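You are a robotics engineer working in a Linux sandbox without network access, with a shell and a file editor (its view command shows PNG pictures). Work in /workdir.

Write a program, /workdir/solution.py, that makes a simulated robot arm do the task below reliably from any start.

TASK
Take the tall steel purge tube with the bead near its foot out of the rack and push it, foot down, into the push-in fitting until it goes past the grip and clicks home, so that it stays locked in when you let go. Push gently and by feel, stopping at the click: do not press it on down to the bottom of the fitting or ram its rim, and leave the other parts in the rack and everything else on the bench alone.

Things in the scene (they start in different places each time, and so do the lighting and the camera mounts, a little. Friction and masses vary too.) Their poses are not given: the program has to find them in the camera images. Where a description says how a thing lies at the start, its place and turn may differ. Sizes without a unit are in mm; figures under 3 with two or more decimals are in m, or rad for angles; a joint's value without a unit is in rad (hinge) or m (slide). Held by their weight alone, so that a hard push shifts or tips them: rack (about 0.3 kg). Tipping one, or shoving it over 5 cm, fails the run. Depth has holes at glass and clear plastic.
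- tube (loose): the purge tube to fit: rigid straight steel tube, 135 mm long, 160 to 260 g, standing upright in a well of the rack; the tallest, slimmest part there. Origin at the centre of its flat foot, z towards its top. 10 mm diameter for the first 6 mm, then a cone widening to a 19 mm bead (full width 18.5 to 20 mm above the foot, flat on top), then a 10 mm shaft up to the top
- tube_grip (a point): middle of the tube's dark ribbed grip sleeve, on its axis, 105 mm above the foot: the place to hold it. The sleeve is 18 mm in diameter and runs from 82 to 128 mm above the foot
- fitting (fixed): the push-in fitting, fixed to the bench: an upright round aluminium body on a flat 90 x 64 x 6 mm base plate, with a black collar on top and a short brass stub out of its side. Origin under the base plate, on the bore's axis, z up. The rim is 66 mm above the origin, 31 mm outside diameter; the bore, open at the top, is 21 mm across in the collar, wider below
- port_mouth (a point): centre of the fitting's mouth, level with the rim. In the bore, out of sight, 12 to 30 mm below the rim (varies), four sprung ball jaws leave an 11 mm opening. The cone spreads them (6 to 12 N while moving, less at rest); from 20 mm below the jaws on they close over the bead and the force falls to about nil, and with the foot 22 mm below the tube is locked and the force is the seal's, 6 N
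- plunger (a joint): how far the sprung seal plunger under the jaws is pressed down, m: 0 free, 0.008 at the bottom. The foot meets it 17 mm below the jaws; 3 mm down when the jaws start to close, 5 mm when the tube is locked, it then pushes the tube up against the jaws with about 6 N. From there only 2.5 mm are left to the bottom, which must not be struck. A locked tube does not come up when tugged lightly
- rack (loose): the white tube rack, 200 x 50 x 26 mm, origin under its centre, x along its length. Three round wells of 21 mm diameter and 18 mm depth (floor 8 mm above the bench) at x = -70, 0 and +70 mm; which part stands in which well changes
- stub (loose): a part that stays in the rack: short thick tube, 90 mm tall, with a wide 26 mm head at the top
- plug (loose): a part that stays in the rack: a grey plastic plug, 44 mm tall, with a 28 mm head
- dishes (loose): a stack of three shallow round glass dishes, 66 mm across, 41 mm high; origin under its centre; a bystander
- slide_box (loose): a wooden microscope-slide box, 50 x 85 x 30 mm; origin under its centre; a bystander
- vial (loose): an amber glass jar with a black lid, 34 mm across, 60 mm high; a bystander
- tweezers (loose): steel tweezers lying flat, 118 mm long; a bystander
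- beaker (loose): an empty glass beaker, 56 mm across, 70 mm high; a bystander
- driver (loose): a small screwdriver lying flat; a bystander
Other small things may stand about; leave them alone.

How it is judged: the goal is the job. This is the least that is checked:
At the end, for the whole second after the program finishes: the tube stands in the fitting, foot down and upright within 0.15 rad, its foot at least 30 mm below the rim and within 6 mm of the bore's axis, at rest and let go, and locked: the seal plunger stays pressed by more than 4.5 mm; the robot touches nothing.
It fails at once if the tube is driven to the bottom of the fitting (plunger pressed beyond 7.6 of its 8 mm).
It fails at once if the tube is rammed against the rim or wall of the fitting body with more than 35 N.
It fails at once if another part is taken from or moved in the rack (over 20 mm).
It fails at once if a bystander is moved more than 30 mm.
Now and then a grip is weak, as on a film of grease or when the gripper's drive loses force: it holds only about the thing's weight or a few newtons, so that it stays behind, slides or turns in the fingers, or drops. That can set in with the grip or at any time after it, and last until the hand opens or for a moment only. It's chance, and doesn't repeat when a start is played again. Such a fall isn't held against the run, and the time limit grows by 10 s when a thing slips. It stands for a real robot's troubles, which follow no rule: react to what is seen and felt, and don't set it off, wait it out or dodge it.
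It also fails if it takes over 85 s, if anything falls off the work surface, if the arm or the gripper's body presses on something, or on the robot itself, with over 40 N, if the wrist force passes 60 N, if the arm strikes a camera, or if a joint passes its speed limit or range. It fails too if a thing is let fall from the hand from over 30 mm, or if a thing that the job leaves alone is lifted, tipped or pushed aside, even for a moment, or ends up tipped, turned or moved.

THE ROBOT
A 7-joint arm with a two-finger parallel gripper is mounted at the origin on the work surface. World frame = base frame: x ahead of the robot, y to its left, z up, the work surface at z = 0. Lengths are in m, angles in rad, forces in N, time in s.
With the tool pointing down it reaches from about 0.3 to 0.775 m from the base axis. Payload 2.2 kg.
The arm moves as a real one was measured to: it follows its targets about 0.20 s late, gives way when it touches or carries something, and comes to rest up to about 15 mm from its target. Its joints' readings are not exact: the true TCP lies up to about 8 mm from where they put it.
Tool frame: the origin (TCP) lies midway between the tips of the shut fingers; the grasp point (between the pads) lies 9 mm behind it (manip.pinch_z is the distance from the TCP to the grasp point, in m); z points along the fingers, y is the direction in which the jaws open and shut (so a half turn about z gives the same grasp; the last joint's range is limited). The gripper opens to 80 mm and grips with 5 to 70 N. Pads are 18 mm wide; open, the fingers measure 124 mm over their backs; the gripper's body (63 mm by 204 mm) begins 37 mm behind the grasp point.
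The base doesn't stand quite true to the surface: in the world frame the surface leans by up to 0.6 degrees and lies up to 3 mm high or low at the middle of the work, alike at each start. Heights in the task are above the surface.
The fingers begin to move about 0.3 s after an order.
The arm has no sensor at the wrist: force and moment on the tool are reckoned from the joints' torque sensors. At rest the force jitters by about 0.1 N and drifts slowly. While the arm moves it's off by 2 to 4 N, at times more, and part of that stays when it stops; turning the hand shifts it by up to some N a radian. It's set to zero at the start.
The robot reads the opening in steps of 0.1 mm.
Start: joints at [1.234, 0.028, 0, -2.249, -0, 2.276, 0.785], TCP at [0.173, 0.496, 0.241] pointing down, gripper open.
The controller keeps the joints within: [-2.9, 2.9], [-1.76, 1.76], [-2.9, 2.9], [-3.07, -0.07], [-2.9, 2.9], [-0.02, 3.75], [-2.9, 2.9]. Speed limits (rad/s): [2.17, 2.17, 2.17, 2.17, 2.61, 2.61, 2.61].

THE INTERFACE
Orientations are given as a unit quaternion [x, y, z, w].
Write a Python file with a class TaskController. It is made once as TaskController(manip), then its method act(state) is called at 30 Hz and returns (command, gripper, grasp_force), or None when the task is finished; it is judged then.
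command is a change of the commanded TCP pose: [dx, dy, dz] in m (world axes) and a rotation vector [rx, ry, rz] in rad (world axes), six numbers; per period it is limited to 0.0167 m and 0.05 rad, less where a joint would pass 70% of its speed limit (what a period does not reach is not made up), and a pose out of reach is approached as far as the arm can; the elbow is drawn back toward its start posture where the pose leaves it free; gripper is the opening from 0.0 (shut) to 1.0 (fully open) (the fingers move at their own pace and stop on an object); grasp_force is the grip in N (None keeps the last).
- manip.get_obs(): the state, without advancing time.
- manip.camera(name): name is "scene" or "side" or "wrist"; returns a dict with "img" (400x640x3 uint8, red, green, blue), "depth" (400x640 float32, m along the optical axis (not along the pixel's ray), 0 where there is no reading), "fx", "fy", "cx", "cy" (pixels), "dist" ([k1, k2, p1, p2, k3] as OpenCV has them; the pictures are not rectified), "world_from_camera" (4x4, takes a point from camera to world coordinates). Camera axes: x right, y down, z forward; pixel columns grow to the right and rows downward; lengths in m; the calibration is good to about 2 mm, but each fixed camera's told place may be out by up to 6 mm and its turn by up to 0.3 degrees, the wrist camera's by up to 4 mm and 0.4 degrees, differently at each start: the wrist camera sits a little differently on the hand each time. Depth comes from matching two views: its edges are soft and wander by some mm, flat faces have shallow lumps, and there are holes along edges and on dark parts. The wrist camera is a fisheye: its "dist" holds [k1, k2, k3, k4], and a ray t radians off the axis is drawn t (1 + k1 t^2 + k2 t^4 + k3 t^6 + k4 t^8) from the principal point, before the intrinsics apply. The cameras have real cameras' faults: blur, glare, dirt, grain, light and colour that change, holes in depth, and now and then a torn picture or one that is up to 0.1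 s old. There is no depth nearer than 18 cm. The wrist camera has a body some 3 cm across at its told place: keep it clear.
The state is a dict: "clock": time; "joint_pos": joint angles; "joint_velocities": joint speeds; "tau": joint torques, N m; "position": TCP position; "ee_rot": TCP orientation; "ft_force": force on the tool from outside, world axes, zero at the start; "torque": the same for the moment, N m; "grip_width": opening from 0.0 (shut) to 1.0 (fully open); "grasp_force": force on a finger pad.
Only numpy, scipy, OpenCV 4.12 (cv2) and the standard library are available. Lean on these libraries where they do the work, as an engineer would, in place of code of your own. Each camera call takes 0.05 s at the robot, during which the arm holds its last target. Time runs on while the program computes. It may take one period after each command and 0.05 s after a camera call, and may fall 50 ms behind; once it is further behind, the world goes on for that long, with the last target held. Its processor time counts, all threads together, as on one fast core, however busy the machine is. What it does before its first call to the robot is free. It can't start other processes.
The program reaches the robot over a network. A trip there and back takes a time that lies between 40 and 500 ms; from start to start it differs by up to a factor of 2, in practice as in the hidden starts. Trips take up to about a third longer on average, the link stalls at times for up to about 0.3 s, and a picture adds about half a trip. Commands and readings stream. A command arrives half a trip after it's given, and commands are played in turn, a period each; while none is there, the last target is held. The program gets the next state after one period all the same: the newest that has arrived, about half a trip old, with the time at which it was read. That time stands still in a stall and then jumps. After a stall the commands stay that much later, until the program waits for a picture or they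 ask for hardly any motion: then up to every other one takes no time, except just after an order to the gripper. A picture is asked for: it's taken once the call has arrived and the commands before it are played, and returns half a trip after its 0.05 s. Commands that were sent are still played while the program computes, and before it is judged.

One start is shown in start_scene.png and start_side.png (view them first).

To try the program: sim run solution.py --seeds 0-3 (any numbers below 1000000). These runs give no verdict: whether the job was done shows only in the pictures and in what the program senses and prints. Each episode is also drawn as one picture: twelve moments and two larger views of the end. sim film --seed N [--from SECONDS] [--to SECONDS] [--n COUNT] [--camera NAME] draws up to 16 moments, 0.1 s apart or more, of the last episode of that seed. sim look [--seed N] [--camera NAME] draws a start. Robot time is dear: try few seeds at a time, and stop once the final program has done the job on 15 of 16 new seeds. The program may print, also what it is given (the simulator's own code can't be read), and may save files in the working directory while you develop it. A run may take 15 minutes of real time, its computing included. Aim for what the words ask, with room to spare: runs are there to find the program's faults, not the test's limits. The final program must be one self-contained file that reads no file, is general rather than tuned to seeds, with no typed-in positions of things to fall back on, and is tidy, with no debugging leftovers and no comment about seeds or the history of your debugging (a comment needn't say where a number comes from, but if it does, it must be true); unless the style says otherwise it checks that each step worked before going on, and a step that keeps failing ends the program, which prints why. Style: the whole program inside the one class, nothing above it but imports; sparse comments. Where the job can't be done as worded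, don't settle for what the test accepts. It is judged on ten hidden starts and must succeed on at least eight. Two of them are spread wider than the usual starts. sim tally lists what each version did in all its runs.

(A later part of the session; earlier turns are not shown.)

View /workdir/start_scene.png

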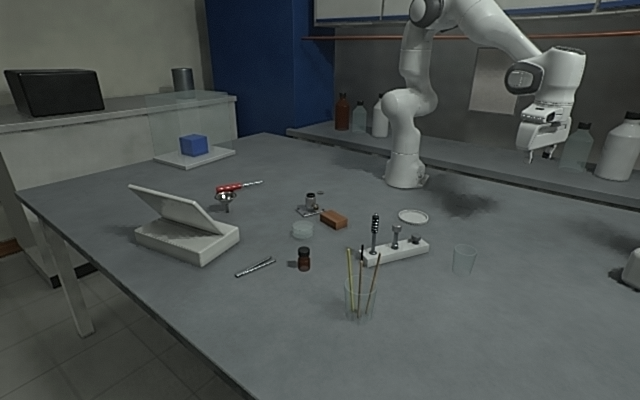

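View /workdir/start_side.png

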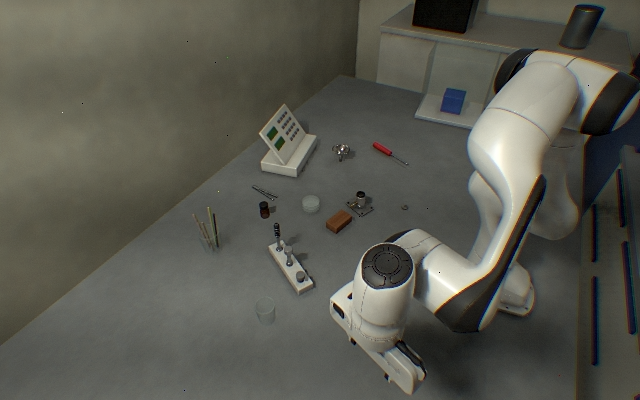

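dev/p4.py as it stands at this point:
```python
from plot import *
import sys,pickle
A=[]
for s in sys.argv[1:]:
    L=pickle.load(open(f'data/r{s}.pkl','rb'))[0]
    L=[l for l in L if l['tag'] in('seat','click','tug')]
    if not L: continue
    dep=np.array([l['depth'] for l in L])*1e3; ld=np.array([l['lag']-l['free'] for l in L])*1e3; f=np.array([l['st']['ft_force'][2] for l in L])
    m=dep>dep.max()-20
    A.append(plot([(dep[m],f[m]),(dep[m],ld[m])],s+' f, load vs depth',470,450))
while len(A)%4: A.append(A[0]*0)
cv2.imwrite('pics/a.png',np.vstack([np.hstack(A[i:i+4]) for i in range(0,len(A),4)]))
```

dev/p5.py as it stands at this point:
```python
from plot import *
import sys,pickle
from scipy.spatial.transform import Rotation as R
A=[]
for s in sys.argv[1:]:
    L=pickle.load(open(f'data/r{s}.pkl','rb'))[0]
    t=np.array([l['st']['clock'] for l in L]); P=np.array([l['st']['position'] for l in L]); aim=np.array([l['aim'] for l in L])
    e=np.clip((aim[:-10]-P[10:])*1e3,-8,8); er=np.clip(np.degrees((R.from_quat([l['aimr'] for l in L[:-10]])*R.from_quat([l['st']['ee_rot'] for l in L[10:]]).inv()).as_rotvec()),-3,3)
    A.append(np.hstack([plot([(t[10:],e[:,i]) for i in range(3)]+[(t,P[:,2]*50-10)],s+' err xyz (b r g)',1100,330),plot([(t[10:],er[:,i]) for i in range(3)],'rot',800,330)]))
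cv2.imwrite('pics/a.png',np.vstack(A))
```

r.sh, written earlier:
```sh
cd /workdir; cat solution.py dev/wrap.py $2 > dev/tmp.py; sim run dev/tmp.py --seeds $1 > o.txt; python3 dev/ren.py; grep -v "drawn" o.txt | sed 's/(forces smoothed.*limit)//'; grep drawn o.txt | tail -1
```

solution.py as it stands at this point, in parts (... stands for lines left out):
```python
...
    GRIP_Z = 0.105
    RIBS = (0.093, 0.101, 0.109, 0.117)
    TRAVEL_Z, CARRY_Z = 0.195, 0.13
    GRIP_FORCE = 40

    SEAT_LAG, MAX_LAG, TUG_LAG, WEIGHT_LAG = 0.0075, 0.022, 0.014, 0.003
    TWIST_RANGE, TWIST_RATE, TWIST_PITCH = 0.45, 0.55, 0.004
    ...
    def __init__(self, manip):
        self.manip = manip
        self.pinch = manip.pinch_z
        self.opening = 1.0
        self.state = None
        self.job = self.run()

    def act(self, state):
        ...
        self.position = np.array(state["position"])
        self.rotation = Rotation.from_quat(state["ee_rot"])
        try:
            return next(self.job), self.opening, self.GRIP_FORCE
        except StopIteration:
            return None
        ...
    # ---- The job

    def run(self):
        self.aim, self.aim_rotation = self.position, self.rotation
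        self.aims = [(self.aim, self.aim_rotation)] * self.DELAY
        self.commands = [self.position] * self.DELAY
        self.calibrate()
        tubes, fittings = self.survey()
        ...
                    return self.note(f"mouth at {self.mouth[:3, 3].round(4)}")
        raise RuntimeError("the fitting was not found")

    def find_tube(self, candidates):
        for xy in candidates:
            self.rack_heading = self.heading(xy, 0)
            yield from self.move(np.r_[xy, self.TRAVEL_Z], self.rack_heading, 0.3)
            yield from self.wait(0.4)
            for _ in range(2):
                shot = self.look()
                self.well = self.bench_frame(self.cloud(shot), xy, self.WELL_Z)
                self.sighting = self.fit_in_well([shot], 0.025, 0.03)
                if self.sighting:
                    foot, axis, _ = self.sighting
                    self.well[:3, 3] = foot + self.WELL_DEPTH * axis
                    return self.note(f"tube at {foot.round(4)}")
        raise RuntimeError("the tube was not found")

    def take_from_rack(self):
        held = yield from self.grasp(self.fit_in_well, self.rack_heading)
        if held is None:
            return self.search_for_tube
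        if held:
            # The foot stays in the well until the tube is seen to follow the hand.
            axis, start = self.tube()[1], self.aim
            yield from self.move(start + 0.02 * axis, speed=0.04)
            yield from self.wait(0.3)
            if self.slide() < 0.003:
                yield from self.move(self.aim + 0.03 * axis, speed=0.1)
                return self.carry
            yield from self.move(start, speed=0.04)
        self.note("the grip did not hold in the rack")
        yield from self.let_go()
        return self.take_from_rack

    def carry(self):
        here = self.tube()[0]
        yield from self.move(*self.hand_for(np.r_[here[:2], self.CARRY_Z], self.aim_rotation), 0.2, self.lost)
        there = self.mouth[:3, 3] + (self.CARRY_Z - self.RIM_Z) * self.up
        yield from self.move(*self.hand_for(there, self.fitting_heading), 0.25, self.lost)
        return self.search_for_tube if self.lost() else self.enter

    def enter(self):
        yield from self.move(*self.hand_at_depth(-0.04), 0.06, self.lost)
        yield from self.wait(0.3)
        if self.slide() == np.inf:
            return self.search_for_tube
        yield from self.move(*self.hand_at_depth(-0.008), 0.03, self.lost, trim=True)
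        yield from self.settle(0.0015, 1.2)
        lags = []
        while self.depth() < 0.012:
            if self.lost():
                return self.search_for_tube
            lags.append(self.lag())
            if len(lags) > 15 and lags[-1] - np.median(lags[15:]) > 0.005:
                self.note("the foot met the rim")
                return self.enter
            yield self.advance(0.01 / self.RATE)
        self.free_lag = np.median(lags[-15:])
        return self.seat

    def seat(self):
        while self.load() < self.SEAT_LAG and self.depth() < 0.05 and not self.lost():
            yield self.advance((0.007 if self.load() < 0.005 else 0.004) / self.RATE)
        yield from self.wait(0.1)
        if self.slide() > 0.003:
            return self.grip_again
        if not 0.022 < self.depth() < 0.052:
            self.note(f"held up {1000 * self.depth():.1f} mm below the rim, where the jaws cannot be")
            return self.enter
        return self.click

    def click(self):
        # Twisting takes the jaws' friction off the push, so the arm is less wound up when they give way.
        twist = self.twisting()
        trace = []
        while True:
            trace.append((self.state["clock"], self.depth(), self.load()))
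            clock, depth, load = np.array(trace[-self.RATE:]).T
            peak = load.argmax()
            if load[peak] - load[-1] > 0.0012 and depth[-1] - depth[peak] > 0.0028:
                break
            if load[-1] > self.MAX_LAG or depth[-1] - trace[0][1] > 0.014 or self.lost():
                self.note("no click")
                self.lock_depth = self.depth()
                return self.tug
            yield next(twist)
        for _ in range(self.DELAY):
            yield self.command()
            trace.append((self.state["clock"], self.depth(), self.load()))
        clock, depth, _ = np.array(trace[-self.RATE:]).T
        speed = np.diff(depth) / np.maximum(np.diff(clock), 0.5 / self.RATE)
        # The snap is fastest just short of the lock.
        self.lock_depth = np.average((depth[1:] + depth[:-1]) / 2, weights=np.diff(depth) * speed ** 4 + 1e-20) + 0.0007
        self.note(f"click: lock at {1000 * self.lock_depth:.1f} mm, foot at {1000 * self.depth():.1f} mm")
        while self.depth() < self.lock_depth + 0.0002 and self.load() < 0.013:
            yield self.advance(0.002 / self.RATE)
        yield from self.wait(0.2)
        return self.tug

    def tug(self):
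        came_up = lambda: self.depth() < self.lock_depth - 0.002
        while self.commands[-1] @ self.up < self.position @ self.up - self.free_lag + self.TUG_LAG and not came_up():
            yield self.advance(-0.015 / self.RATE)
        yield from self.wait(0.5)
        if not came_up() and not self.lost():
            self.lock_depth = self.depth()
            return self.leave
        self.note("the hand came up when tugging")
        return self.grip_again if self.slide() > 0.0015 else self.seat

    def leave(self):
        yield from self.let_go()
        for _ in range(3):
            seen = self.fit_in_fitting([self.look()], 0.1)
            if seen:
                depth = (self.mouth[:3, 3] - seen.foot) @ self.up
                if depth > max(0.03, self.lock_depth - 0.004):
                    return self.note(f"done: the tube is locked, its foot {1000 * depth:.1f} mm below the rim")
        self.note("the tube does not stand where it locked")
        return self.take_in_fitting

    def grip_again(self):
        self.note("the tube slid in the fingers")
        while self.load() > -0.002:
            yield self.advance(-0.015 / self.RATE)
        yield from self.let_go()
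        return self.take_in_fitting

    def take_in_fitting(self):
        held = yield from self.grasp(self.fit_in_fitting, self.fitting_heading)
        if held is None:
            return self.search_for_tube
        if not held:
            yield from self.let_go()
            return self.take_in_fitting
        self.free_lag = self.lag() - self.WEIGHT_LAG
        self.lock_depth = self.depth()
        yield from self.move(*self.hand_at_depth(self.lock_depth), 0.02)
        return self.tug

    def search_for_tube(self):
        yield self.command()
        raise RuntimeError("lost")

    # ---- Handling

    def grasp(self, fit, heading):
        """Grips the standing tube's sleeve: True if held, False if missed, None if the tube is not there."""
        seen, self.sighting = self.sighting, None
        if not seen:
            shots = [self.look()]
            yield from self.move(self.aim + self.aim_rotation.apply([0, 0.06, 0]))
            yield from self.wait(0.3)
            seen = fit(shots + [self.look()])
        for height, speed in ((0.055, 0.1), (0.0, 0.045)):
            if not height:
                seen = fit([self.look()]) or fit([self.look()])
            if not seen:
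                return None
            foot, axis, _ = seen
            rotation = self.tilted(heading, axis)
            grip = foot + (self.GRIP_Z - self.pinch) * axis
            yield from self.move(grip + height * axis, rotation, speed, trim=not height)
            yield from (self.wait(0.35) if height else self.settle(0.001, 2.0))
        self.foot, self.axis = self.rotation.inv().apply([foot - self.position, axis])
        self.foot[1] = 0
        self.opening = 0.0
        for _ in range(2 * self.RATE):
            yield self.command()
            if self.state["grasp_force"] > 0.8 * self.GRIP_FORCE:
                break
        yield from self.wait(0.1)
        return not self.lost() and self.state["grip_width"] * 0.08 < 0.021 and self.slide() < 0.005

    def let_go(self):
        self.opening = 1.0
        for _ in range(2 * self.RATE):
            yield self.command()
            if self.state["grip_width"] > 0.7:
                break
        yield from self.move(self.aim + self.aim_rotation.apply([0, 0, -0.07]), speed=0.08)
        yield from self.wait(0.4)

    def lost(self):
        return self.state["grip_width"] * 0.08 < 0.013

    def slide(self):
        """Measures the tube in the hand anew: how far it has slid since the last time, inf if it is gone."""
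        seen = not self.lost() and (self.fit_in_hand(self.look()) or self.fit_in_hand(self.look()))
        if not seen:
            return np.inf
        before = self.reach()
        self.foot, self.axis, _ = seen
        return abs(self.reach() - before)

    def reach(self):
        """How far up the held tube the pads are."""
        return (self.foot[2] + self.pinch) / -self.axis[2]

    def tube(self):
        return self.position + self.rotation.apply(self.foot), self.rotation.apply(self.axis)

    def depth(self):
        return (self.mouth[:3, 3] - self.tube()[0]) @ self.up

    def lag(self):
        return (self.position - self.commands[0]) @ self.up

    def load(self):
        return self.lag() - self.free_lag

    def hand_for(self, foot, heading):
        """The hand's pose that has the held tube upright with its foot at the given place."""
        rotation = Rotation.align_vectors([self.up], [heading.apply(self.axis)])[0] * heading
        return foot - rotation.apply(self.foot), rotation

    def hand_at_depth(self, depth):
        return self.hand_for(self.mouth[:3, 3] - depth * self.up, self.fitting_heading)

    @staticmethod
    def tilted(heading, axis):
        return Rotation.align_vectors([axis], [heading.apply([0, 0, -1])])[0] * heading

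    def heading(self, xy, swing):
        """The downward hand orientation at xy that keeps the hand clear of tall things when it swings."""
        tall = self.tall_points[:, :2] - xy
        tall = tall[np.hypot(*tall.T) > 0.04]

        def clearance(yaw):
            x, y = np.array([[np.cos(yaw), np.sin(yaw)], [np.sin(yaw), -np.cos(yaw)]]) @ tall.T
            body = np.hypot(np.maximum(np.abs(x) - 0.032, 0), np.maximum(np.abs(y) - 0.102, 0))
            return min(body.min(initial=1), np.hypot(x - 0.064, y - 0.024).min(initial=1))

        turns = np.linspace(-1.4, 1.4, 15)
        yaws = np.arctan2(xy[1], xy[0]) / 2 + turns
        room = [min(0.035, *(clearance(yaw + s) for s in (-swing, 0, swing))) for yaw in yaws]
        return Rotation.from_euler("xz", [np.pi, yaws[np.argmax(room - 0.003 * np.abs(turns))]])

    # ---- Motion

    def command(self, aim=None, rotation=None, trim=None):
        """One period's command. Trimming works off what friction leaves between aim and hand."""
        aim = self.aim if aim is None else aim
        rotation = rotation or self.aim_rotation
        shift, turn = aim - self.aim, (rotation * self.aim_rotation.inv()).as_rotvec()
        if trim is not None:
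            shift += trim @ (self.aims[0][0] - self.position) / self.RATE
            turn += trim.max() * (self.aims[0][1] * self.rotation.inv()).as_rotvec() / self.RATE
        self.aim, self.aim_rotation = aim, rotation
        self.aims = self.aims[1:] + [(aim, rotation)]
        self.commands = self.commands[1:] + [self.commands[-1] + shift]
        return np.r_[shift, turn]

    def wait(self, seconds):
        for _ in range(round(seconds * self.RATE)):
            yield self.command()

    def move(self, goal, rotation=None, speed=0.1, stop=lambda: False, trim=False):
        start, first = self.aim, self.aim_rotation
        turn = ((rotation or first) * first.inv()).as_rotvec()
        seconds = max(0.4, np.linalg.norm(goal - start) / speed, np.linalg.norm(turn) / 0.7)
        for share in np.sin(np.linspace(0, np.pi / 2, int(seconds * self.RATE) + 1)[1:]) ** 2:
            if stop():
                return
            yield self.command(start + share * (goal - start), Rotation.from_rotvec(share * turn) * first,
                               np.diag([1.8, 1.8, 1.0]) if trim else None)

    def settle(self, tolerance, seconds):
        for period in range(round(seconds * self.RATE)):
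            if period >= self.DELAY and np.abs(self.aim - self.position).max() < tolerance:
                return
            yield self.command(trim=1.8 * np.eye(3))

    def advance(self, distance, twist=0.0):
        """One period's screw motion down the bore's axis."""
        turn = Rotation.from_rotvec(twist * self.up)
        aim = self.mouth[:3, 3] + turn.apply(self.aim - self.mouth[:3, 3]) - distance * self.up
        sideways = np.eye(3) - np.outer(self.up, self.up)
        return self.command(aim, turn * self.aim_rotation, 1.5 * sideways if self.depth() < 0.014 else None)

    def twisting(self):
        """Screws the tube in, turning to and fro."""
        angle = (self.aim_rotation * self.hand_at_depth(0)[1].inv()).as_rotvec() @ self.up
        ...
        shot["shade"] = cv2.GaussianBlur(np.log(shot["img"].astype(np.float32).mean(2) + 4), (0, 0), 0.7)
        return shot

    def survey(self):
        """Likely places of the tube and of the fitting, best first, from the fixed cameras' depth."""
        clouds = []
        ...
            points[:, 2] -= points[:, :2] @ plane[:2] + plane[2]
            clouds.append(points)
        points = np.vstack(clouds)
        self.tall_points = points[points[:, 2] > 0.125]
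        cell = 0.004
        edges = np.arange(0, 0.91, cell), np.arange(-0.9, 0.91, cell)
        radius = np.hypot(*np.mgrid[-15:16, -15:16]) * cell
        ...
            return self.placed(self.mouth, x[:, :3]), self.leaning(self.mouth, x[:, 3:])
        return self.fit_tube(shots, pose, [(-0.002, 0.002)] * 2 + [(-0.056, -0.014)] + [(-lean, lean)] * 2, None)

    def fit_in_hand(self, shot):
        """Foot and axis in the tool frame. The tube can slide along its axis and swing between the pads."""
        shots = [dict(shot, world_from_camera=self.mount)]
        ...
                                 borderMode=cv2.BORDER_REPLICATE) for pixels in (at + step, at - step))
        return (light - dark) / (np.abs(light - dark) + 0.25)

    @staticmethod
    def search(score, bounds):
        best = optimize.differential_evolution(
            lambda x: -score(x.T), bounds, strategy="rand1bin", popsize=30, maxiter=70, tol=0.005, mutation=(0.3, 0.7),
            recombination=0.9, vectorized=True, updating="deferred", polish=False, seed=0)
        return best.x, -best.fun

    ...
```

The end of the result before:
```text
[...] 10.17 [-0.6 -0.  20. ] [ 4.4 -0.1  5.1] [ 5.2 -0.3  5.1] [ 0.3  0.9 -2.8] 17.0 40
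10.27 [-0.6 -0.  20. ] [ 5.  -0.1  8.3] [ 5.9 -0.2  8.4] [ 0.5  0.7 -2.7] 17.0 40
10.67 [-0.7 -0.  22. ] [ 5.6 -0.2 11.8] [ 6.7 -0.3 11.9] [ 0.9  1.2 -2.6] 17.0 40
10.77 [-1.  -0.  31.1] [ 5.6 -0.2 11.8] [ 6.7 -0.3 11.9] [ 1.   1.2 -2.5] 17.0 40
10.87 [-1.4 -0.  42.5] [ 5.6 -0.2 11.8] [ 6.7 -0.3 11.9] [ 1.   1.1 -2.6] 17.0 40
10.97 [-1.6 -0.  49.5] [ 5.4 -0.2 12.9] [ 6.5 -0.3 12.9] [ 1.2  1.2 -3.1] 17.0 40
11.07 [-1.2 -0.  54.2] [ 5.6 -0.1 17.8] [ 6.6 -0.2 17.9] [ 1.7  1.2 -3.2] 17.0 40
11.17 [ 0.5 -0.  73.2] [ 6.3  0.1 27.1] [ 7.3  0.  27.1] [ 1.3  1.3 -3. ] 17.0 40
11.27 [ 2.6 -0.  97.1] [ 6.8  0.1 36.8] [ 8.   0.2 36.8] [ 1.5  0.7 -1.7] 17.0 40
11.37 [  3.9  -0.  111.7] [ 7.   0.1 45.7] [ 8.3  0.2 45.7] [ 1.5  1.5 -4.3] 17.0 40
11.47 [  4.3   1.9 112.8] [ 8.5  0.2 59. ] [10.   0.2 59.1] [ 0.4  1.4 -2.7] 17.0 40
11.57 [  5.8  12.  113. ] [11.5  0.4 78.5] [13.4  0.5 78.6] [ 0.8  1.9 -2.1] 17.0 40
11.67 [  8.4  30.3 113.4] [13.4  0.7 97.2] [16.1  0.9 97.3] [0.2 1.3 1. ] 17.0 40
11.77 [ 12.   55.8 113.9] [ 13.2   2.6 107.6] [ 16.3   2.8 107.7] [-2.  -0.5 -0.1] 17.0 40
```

```bash
cd /workdir; python3 - <<'E'
s=open('solution.py').read()
def rep(a,b):
    global s
    assert s.count(a)==1,(s.count(a),a); s=s.replace(a,b)
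a=s.index("    def find_tube(");b=s.index("    def lost(")
s=s[:a]+'''    def find_tube(self, candidates):
        for xy in candidates:
            self.rack_heading = self.heading(xy, 0)
            yield from self.move(np.r_[xy, self.TRAVEL_Z], self.rack_heading, 0.3)
            yield from self.wait(0.4)
            for _ in range(2):
                self.shots = [self.look()]
                self.well = self.bench_frame(self.cloud(self.shots[0]), xy, self.WELL_Z)
                self.seen = self.fit_in_well(self.shots, 0.025, 0.03)
                if self.seen:
                    self.well[:3, 3] = self.seen.foot + self.WELL_DEPTH * self.seen.axis
                    return self.note(f"tube at {self.seen.foot.round(4)}")
        raise RuntimeError("the tube was not found")

    def take_from_rack(self):
        if (yield from self.grasp(self.fit_in_well, self.rack_heading)):
            # The foot stays in the well until the tube is seen to follow. Rising, the arm sags outward.
            axis, start = self.tube()[1], self.aim
            outward = np.r_[start[:2], 0] / np.hypot(*start[:2])
            yield from self.move(start + 0.02 * axis - 0.0045 * outward, speed=0.04)
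            yield from self.wait(0.3)
            if self.slide() < 0.003:
                yield from self.move(self.aim + 0.03 * axis)
                return self.carry
            yield from self.move(start, speed=0.04)
        self.note("the grip did not hold in the rack")
        return self.recover

    def carry(self):
        yield from self.move(*self.hand_for(np.r_[self.tube()[0][:2], self.CARRY_Z], self.aim_rotation), 0.2, self.lost)
        yield from self.move(*self.hand_at_depth(self.RIM_Z - self.CARRY_Z), 0.25, self.lost)
        return self.recover if self.lost() else self.enter

    def enter(self):
        yield from self.move(*self.hand_at_depth(-0.045), 0.06, self.lost)
        yield from self.wait(0.3)
        if self.slide() == np.inf:
            return self.recover
        self.rebase()
        yield from self.move(*self.hand_at_depth(-0.03), 0.03)
        lags = []
        while self.depth() < 0.012:
            if self.lost():
                return self.recover
            if self.depth() > -0.008:
                lags.append(self.lag())
                if lags[-1] - np.median(lags) > 0.006:
                    self.note("the foot met the rim")
                    return self.enter
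            yield self.advance((0.009 if lags else 0.014) / self.RATE)
        self.free_lag = np.median(lags)
        return self.seat

    def seat(self):
        while self.load() < self.SEAT_LAG and self.depth() < 0.05 and not self.lost():
            yield self.advance((0.007 if self.load() < 0.005 else 0.004) / self.RATE)
        yield from self.wait(0.1)
        if self.slide() > 0.003:
            self.note("the tube slid in the fingers")
            while self.load() > -0.002:
                yield self.advance(-0.015 / self.RATE)
            return self.recover
        if not 0.019 < self.depth() < 0.052:
            self.note(f"held up {1000 * self.depth():.1f} mm below the rim, where the jaws cannot be")
            return self.enter
        return self.click

    def click(self):
        # Twisting takes the jaws' friction off the push, so the arm is less wound up when they give way.
        twist, trace = self.twisting(), []
        while True:
            trace.append((self.state["clock"], self.depth()))
            clock, depth = np.array(trace).T
            if np.max(depth[-1] - depth - 0.005 * (clock[-1] - clock)) > 0.0012:
                break
            if self.load() > self.MAX_LAG or depth[-1] - depth[0] > 0.014 or self.lost():
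                self.note("no click")
                yield from self.tug(self.depth())
                return self.recover
            yield next(twist)
        for _ in range(self.DELAY):
            yield self.command()
            trace.append((self.state["clock"], self.depth()))
        clock, depth = np.array(trace[-self.RATE:]).T
        speed = np.diff(depth) / np.maximum(np.diff(clock), 0.5 / self.RATE)
        # The snap is fastest just short of the lock.
        lock = np.average((depth[1:] + depth[:-1]) / 2, weights=np.maximum(speed, 1e-6) ** 4) + 0.0007
        self.note(f"click: lock at {1000 * lock:.1f} mm, foot at {1000 * self.depth():.1f} mm")
        while self.depth() < lock + 0.0001 and self.load() < 0.012:
            yield self.advance(0.002 / self.RATE)
        return self.leave if (yield from self.tug(lock)) else self.recover

    def take_in_fitting(self):
        if not (yield from self.grasp(self.fit_in_fitting, self.fitting_heading)):
            self.note("the grip did not hold in the fitting")
            return self.recover
        self.free_lag = self.lag() - self.WEIGHT_LAG
        yield from self.move(*self.hand_at_depth(self.depth()), 0.02)
        yield from self.wait(0.3)
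        if (yield from self.tug(self.depth())):
            return self.leave
        return self.seat if self.slide() < 0.0015 else self.recover

    def leave(self):
        locked_at = self.depth()
        yield from self.let_go()
        for _ in range(3):
            seen = self.fit_in_fitting([self.look()], 0.01)
            if seen and abs((self.mouth[:3, 3] - seen.foot) @ self.up - locked_at) < 0.008:
                return self.note(f"done: the tube is locked, its foot {1000 * locked_at:.0f} mm below the rim")
        self.note("the tube does not stand where it locked")
        return self.recover

    def recover(self):
        """Lets go, finds where the tube is now and takes the job up from there."""
        yield from self.let_go()
        for frame, fit, step in ((self.well, self.fit_in_well, self.take_from_rack),
                                 (self.mouth, self.fit_in_fitting, self.take_in_fitting)):
            if np.linalg.norm(self.aim[:2] - frame[:2, 3]) < 0.07:
                yield from self.look_twice()
                self.seen = fit(self.shots)
                if self.seen and self.seen.quality > 0.27:
                    return step
        here = self.aim[:2]
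        for xy in (here, (here + self.mouth[:2, 3]) / 2, self.mouth[:2, 3] + [0, 0.1], self.mouth[:2, 3] - [0, 0.1]):
            yield from self.move(np.r_[xy, 0.23], self.fitting_heading, 0.2)
            yield from self.wait(0.3)
            yield from self.look_twice()
            self.seen = self.find_lying(self.shots, xy)
            if self.seen:
                return self.take_from_bench
        raise RuntimeError("the tube was dropped and cannot be found")

    def take_from_bench(self):
        """Grips the lying tube lightly and stands it up on its foot, letting it swing between the pads."""
        self.note(f"the tube lies at {self.seen.foot.round(3)}")
        foot, axis, _ = self.seen
        yaws = np.arctan2(axis[1], axis[0]) + np.pi * np.arange(-1, 2)
        yaw = yaws[np.abs(yaws - np.arctan2(foot[1], foot[0])).argmin()]
        heading = self.tilted(Rotation.from_euler("xz", [np.pi, yaw]), self.up)
        self.opening = 0.55
        yield from self.move(self.aim + [0, 0, 0] + np.r_[(foot + self.GRIP_Z * axis - self.aim)[:2], 0], heading, 0.2)
        yield from self.move(foot + self.GRIP_Z * axis + 0.07 * self.up, speed=0.15)
        yield from self.wait(0.3)
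        self.shots = [self.shots[-1], self.look()]
        self.seen = self.fit_lying(self.shots, self.seen, 0.012)
        if not self.seen:
            return self.recover
        foot, axis, _ = self.seen
        grip = foot + self.GRIP_Z * axis
        self.check_room(grip, heading)
        self.rebase()
        yield from self.descend(grip - 0.005 * self.up, heading)
        self.force = self.SWING_FORCE
        if not (yield from self.close()):
            return self.recover
        start = self.aim
        for angle in np.linspace(np.arcsin(axis @ self.up), np.pi / 2, 3 * self.RATE):
            level = np.cross(np.cross(self.up, axis), self.up)
            along = np.cos(angle) * level / np.linalg.norm(level) + np.sin(angle) * self.up
            yield self.command(start + self.GRIP_Z * (along - axis) - 0.004 * np.sin(angle) * self.up)
        yield from self.wait(0.4)
        self.force = self.GRIP_FORCE
        yield from self.wait(0.4)
        self.foot, self.axis = np.array([0, 0, self.GRIP_Z - self.pinch]), np.array([0, 0, -1])
        yield from self.move(self.aim + 0.03 * self.up)
        return self.carry if self.slide() < np.inf else self.recover

    # ---- Handling

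    def grasp(self, fit, heading):
        """Grips the standing tube's sleeve and tells whether it is held."""
        for height in (0.055, 0.0):
            foot, axis, _ = self.seen
            goal, rotation = foot + (self.GRIP_Z - self.pinch + height) * axis, self.tilted(heading, axis)
            if height:
                yield from self.move(goal, rotation)
                yield from self.wait(0.35)
                self.seen = fit(self.shots + [self.look()]) or self.seen
                self.rebase()
            else:
                yield from self.descend(goal, rotation)
        held = yield from self.close()
        self.foot, self.axis = self.rotation.inv().apply([foot - self.position, axis])
        return held and self.slide() < 0.006

    def descend(self, goal, rotation):
        """Brings the open pads down along the fingers, working off sideways errors on the way."""
        way = rotation.apply([0, 0, 1])
        yield from self.move(goal - 0.8 * ((goal - self.aim) @ way) * way, rotation)
        yield from self.move(goal, speed=0.03, trim=self.across(way))
        yield from self.wait(0.2)
        jaws = rotation.apply([0, 1, 0])
        for _ in range(2 * self.RATE):
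            if abs((goal - self.position) @ jaws) < 0.001:
                break
            yield self.command(trim=np.outer(jaws, jaws))

    def close(self):
        self.opening = 0.0
        for _ in range(2 * self.RATE):
            yield self.command()
            if self.state["grasp_force"] > 0.8 * self.force:
                break
        yield from self.wait(0.1)
        return not self.lost() and self.state["grip_width"] * 0.08 < 0.021

    def let_go(self):
        self.opening, self.force = 1.0, self.GRIP_FORCE
        for _ in range(2 * self.RATE):
            yield self.command()
            if self.state["grip_width"] > 0.7:
                break
        rise = np.clip(self.TRAVEL_Z - self.aim[2], 0, 0.07)
        yield from self.move(self.aim + self.aim_rotation.apply([0, 0, -rise]), speed=0.08)
        yield from self.wait(0.4)

    def tug(self, depth):
        """Pulls lightly and tells whether the tube stays at that depth."""
        def stays():
            return self.depth() > max(depth - 0.002, 0.03) and not self.lost()
        while (self.commands[-1] - self.position) @ self.up < self.TUG_LAG - self.free_lag:
            if self.depth() < depth - 0.002:
                break
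            yield self.advance(-0.015 / self.RATE)
        yield from self.wait(0.5)
        self.note("the tube holds against a tug" if stays() else "the hand came up with a tug")
        return stays()

    def check_room(self, grip, heading):
        x, y, z = np.abs(heading.inv().apply(self.standing_points - grip)).T
        body = (x < 0.036) & (y < 0.106) & (z > 0.037)
        fingers = (x < 0.012) & (y > 0.012) & (y < 0.035) & (z > 0.008)
        if np.sum(body | fingers) > 8:
            raise RuntimeError("the dropped tube lies too near other things to be gripped")

'''+s[b:]
a=s.index("    def command(");b=s.index("    def twisting(")
s=s[:a]+'''    def command(self, aim=None, rotation=None, trim=None):
        """One period's command. Trim projects onto the directions in which friction's error is worked off."""
        aim = self.aim if aim is None else aim
        rotation = rotation or self.aim_rotation
        shift, turn = aim - self.aim, (rotation * self.aim_rotation.inv()).as_rotvec()
        if trim is not None:
            earlier, earlier_rotation = self.aims[0]
            shift += self.TRIM_GAIN * trim @ (earlier - self.position)
            turn += self.TRIM_GAIN * (earlier_rotation * self.rotation.inv()).as_rotvec()
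        self.aim, self.aim_rotation = aim, rotation
        self.aims = self.aims[1:] + [(aim, rotation)]
        self.commands = self.commands[1:] + [self.commands[-1] + shift]
        return np.r_[shift, turn]

    def rebase(self):
        """Counts the next move from where the resting hand really is."""
        self.aim, self.aim_rotation = self.position, self.rotation
        self.aims = [(self.aim, self.aim_rotation)] * self.DELAY

    def wait(self, seconds):
        for _ in range(round(seconds * self.RATE)):
            yield self.command()

    def move(self, goal, rotation=None, speed=0.1, stop=lambda: False, trim=None):
        start, first = self.aim, self.aim_rotation
        turn = ((rotation or first) * first.inv()).as_rotvec()
        seconds = max(0.5, np.linalg.norm(goal - start) / speed, np.linalg.norm(turn) / 0.7)
        for share in np.sin(np.linspace(0, np.pi / 2, int(seconds * self.RATE) + 1)[1:]) ** 2:
            if stop():
                return
            yield self.command(start + share * (goal - start), Rotation.from_rotvec(share * turn) * first, trim)

    def advance(self, distance, twist=0.0):
        """One period's screw motion down the bore's axis."""
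        turn = Rotation.from_rotvec(twist * self.up)
        aim = self.mouth[:3, 3] + turn.apply(self.aim - self.mouth[:3, 3]) - distance * self.up
        entering = distance > 0 and -0.027 < self.depth() < 0.014
        return self.command(aim, turn * self.aim_rotation, self.across(self.up) if entering else None)

'''+s[b:]
rep('''        self.aim, self.aim_rotation = self.position, self.rotation
        self.aims = [(self.aim, self.aim_rotation)] * self.DELAY
        self.commands =''','''        self.rebase()
        self.commands =''')
rep("    TRIES = 4\n","    TRIM_GAIN = 1.2 / RATE\n    TRIES = 4\n")
rep("    GRIP_FORCE = 40\n","    GRIP_FORCE, SWING_FORCE = 40, 8\n")
rep("        self.opening = 1.0\n        self.state = None\n","        self.opening, self.force = 1.0, self.GRIP_FORCE\n")
rep("self.opening, self.GRIP_FORCE","self.opening, self.force")
rep("        self.tall_points = points[points[:, 2] > 0.125]\n","        self.standing_points = points[points[:, 2] > 0.015]\n")
rep("        tall = self.tall_points[:, :2] - xy\n","        tall = self.standing_points[self.standing_points[:, 2] > 0.125, :2] - xy\n")
rep("    def survey(self):",'''    def look_twice(self):
        self.shots = [self.look()]
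        yield from self.move(self.aim + self.aim_rotation.apply([0, 0.06, 0]))
        yield from self.wait(0.3)
        self.shots.append(self.look())

    def survey(self):''')
rep("    def fit_in_hand(",'''    def find_lying(self, shots, xy):
        """Looks for the dark sleeve in a top view of the bench around xy."""
        cell, half = 0.002, 150
        frame = self.bench_frame(self.cloud(shots[0]), xy, 0.009)
        grid = np.insert(np.mgrid[-half:half, -half:half].transpose(1, 2, 0) * cell, 2, 0, 2)
        pixels = self.project(shots[0], self.placed(frame, grid)).astype(np.float32)
        top = cv2.remap(shots[0]["shade"], pixels, None, cv2.INTER_LINEAR, borderMode=cv2.BORDER_REPLICATE)
        yaws = np.arange(0, np.pi, np.pi / 18)
        u, v = np.mgrid[-14:15, -14:15] * cell
        darkness = []
        for yaw in yaws:
            along, aside = np.abs(u * np.cos(yaw) + v * np.sin(yaw)), v * np.cos(yaw) - u * np.sin(yaw)
            bands = ((along < 0.022) & (np.abs(aside - at) < width) for at, width in ((0, 0.007), (-0.014, 0.003), (0.014, 0.003)))
            middle, left, right = (cv2.filter2D(top, -1, band / band.sum()) for band in bands)
            darkness.append(np.minimum(left, right) - middle)
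        best = np.max(darkness, 0)
        peaks = np.argwhere(best == ndimage.maximum_filter(best, 21))
        guesses = []
        for i, j in peaks[np.argsort(-best[tuple(peaks.T)])[:4]]:
            yaw = yaws[np.argmax([d[i, j] for d in darkness])]
            for axis in np.outer([1, -1], frame[:3, :3] @ [np.cos(yaw), np.sin(yaw), 0]):
                guesses.append(self.Sighting(self.placed(frame, grid[i, j]) - self.GRIP_Z * axis, axis, 0))
        fits = [fit for fit in (self.fit_lying(shots, guess, 0.01) for guess in guesses) if fit and fit.quality > 0.27]
        return max(fits, key=lambda fit: fit.quality, default=None)

    def fit_lying(self, shots, guess, off):
        def pose(x):
            axis = Rotation.from_rotvec(np.outer(x[:, 3], self.up) + np.outer(x[:, 4], np.cross(guess.axis, self.up))).apply(guess.axis)
            return guess.foot + self.GRIP_Z * (guess.axis - axis) + x[:, :3], axis
        return self.fit_tube(shots, pose, [(-off, off)] * 2 + [(-0.002, 0.006), (-0.2, 0.2), (-0.1, 0.1)], "bare")

    def fit_in_hand(''')
rep("    @staticmethod\n    def leaning(",'''    @staticmethod
    def across(direction):
        return np.eye(3) - np.outer(direction, direction)

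    @staticmethod
    def leaning(''')
open('solution.py','w').write(s)
E
cat > dev/drop.py <<'E'
def hook(s):
    if s.tag=='carry' and not hasattr(s,'dropped'):
        a=np.linalg.norm(s.position[:2]-s.well[:2,3]); b=np.linalg.norm(s.position[:2]-s.mouth[:2,3])
        if a>b*.5: s.dropped=s.state['clock']
    if hasattr(s,'dropped') and s.state['clock']<s.dropped+.15: return (.4,5)
TaskController.hook=hook
E
bash dev/r.sh 8-13; python3 dev/p4.py 8 9 10 11 12 13; cp pics/a.png pics/c.png; python3 dev/p5.py 8 9 10 11
```

View /workdir/pics/c.png

View /workdir/pics/a.png

```text
seed 8: ran (37.88 s, 0.47 s of it while the program computed)
  peaks : {'wrist_N': 4.82, 'joint_speed': 0.43}
  printed:
       [0.0 find_fitting]  4.2 s  mouth at [ 0.6214 -0.309   0.0741]
       [4.2 find_tube]  6.9 s  tube at [0.4814 0.274  0.0131]
       [6.9 take_from_rack] slide 1.7 foot [ 0.3  0.4 95.4] q [0.36, 0.36]; slide 0.2 foot [-0.7  0.9 95.3] q [0.35, 0.35];   [13.7 carry]   [16.5 enter] slide 0.3 foot [-2.   0.4 95. ] q [0.37, 0.38];   [22.3 seat] slide 0.3 foot [-3.1  0.3 94.8] q [0.36, 0.36];   [27.6 click] 32.1 s  click: lock at 45.1 mm, foot at 45.8 mm
     34.1 s  the tube holds against a tug
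       [34.1 leave] 36.2 s  done: the tube is locked, its foot 45 mm below the rim
       [36.2 ]/workdir/data/r_217441959391.pkl
seed 9: ran (33.72 s, 0.69 s of it while the program computed)
  peaks : {'wrist_N': 5.17, 'joint_speed': 0.35}
  printed:
       [0.0 find_fitting]  2.6 s  mouth at [0.6099 0.2526 0.0719]
       [2.6 find_tube]  5.0 s  tube at [ 0.4534 -0.2597  0.0137]
       [5.0 take_from_rack] slide 2.3 foot [ 1.4  1.7 93.9] q [0.32, 0.32]; slide 0.3 foot [ 2.2  1.7 94.2] q [0.31, 0.31];   [11.7 carry]   [14.3 enter] slide 0.2 foot [ 0.3  1.3 94. ] q [0.36, 0.36];   [20.1 seat] slide 0.1 foot [-2.   1.1 94.1] q [0.31, 0.31];   [23.2 click] 28.1 s  click: lock at 32.0 mm, foot at 32.3 mm
     30.2 s  the tube holds against a tug
       [30.2 leave] 32.1 s  done: the tube is locked, its foot 31 mm below the rim
       [32.1 ]/workdir/data/r_217434262988.pkl
seed 10: ran (49.6 s, 0.88 s of it while the program computed)
  peaks : {'wrist_N': 7.69, 'joint_speed': 0.49}
  printed:
       [0.0 find_fitting]  3.8 s  mouth at [ 0.6735 -0.1574  0.0741]
       [3.8 find_tube]  5.6 s  tube at [0.4828 0.1112 0.013 ]
       [5.6 take_from_rack] slide 2.7 foot [ 0.   0.5 93.1] q [0.37, 0.37]; slide 0.1 foot [-0.7  0.6 93. ] q [0.35, 0.35];   [12.5 carry]   [14.3 enter] slide 0.3 foot [-1.   0.3 93.4] q [0.4, 0.4];   [20.1 seat] slide 0.1 foot [-1.4  0.2 93.3] q [0.38, 0.38];   [24.9 click] 29.5 s  click: lock at 43.8 mm, foot at 44.6 mm
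     31.6 s  the tube holds against a tug
       [31.6 leave] 33.6 s  the tube does not stand where it locked
       [33.6 recover]   [36.5 take_in_fitting] slide 1.6 foot [-0.4  0.1 95. ] q [0.4, 0.4]; 45.9 s  the tube holds against a tug
       [45.9 leave] 47.9 s  done: the tube is locked, its foot 45 mm below the rim
       [47.9 ]/workdir/data/r_217486439775.pkl
seed 11: ran (34.28 s, 0.6 s of it while the program computed)
  peaks : {'wrist_N': 4.81, 'joint_speed': 0.46}
  printed:
       [0.0 find_fitting]  3.9 s  mouth at [ 0.4115 -0.2739  0.0708]
       [3.9 find_tube]  6.2 s  tube at [0.6445 0.1832 0.014 ]
       [6.2 take_from_rack] slide 1.7 foot [ 3.7 -0.2 94. ] q [0.41, 0.41]; slide 0.2 foot [ 3.4 -0.6 94.2] q [0.39, 0.39];   [13.3 carry]   [15.8 enter] slide 0.0 foot [ 1.5 -0.7 94.2] q [0.43, 0.43];   [21.4 seat] slide 0.0 foot [-0.3 -0.  94.2] q [0.4, 0.4];   [26.3 click] 28.6 s  click: lock at 40.6 mm, foot at 41.0 mm
     30.4 s  the tube holds against a tug
       [30.4 leave] 32.5 s  done: the tube is locked, its foot 40 mm below the rim
       [32.5 ]/workdir/data/r_217427892746.pkl
seed 12: ran (31.28 s, 0.42 s of it while the program computed)
  peaks : {'wrist_N': 4.89, 'joint_speed': 0.37}
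  printed:
       [0.0 find_fitting]  2.4 s  mouth at [0.4296 0.3249 0.0702]
       [2.4 find_tube]  4.8 s  tube at [ 0.6805 -0.1472  0.0159]
       [4.8 take_from_rack] slide 0.9 foot [ 1.4  0.4 95.4] q [0.42, 0.42]; slide 0.2 foot [-0.4 -0.4 95.2] q [0.42, 0.42];   [11.5 carry]   [14.2 enter] slide 4.0 foot [-2.   0.2 99.2] q [0.49, 0.49];   [20.3 seat] slide 0.2 foot [-2.6  0.2 99.3] q [0.47, 0.47];   [23.6 click] 25.8 s  click: lock at 34.2 mm, foot at 34.5 mm
     27.7 s  the tube holds against a tug
       [27.7 leave] 29.6 s  done: the tube is locked, its foot 34 mm below the rim
       [29.6 ]/workdir/data/r_217529524814.pkl
seed 13: ran (31.6 s, 0.62 s of it while the program computed)
  peaks : {'wrist_N': 4.66, 'joint_speed': 0.33}
  printed:
       [0.0 find_fitting]  2.6 s  mouth at [0.5124 0.2278 0.0712]
       [2.6 find_tube]  4.2 s  tube at [ 0.6222 -0.0683  0.0151]
       [4.2 take_from_rack] slide 2.1 foot [ 2.8  0.4 93.6] q [0.35, 0.35]; slide 0.1 foot [ 0.1 -0.1 93.5] q [0.31, 0.31];   [11.2 carry]   [12.9 enter] slide 0.6 foot [-0.9  0.3 94.1] q [0.36, 0.36];   [18.5 seat] slide 0.2 foot [-3.6  0.2 93.8] q [0.37, 0.36];   [22.4 click] 25.8 s  click: lock at 32.7 mm, foot at 33.1 mm
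     27.9 s  the tube holds against a tug
       [27.9 leave] 29.9 s  done: the tube is locked, its foot 32 mm below the rim
       [29.9 ]/workdir/data/r_217532237194.pkl
6 run
seed 13 drawn, picture: /workdir/pics/film_37_13.png
```

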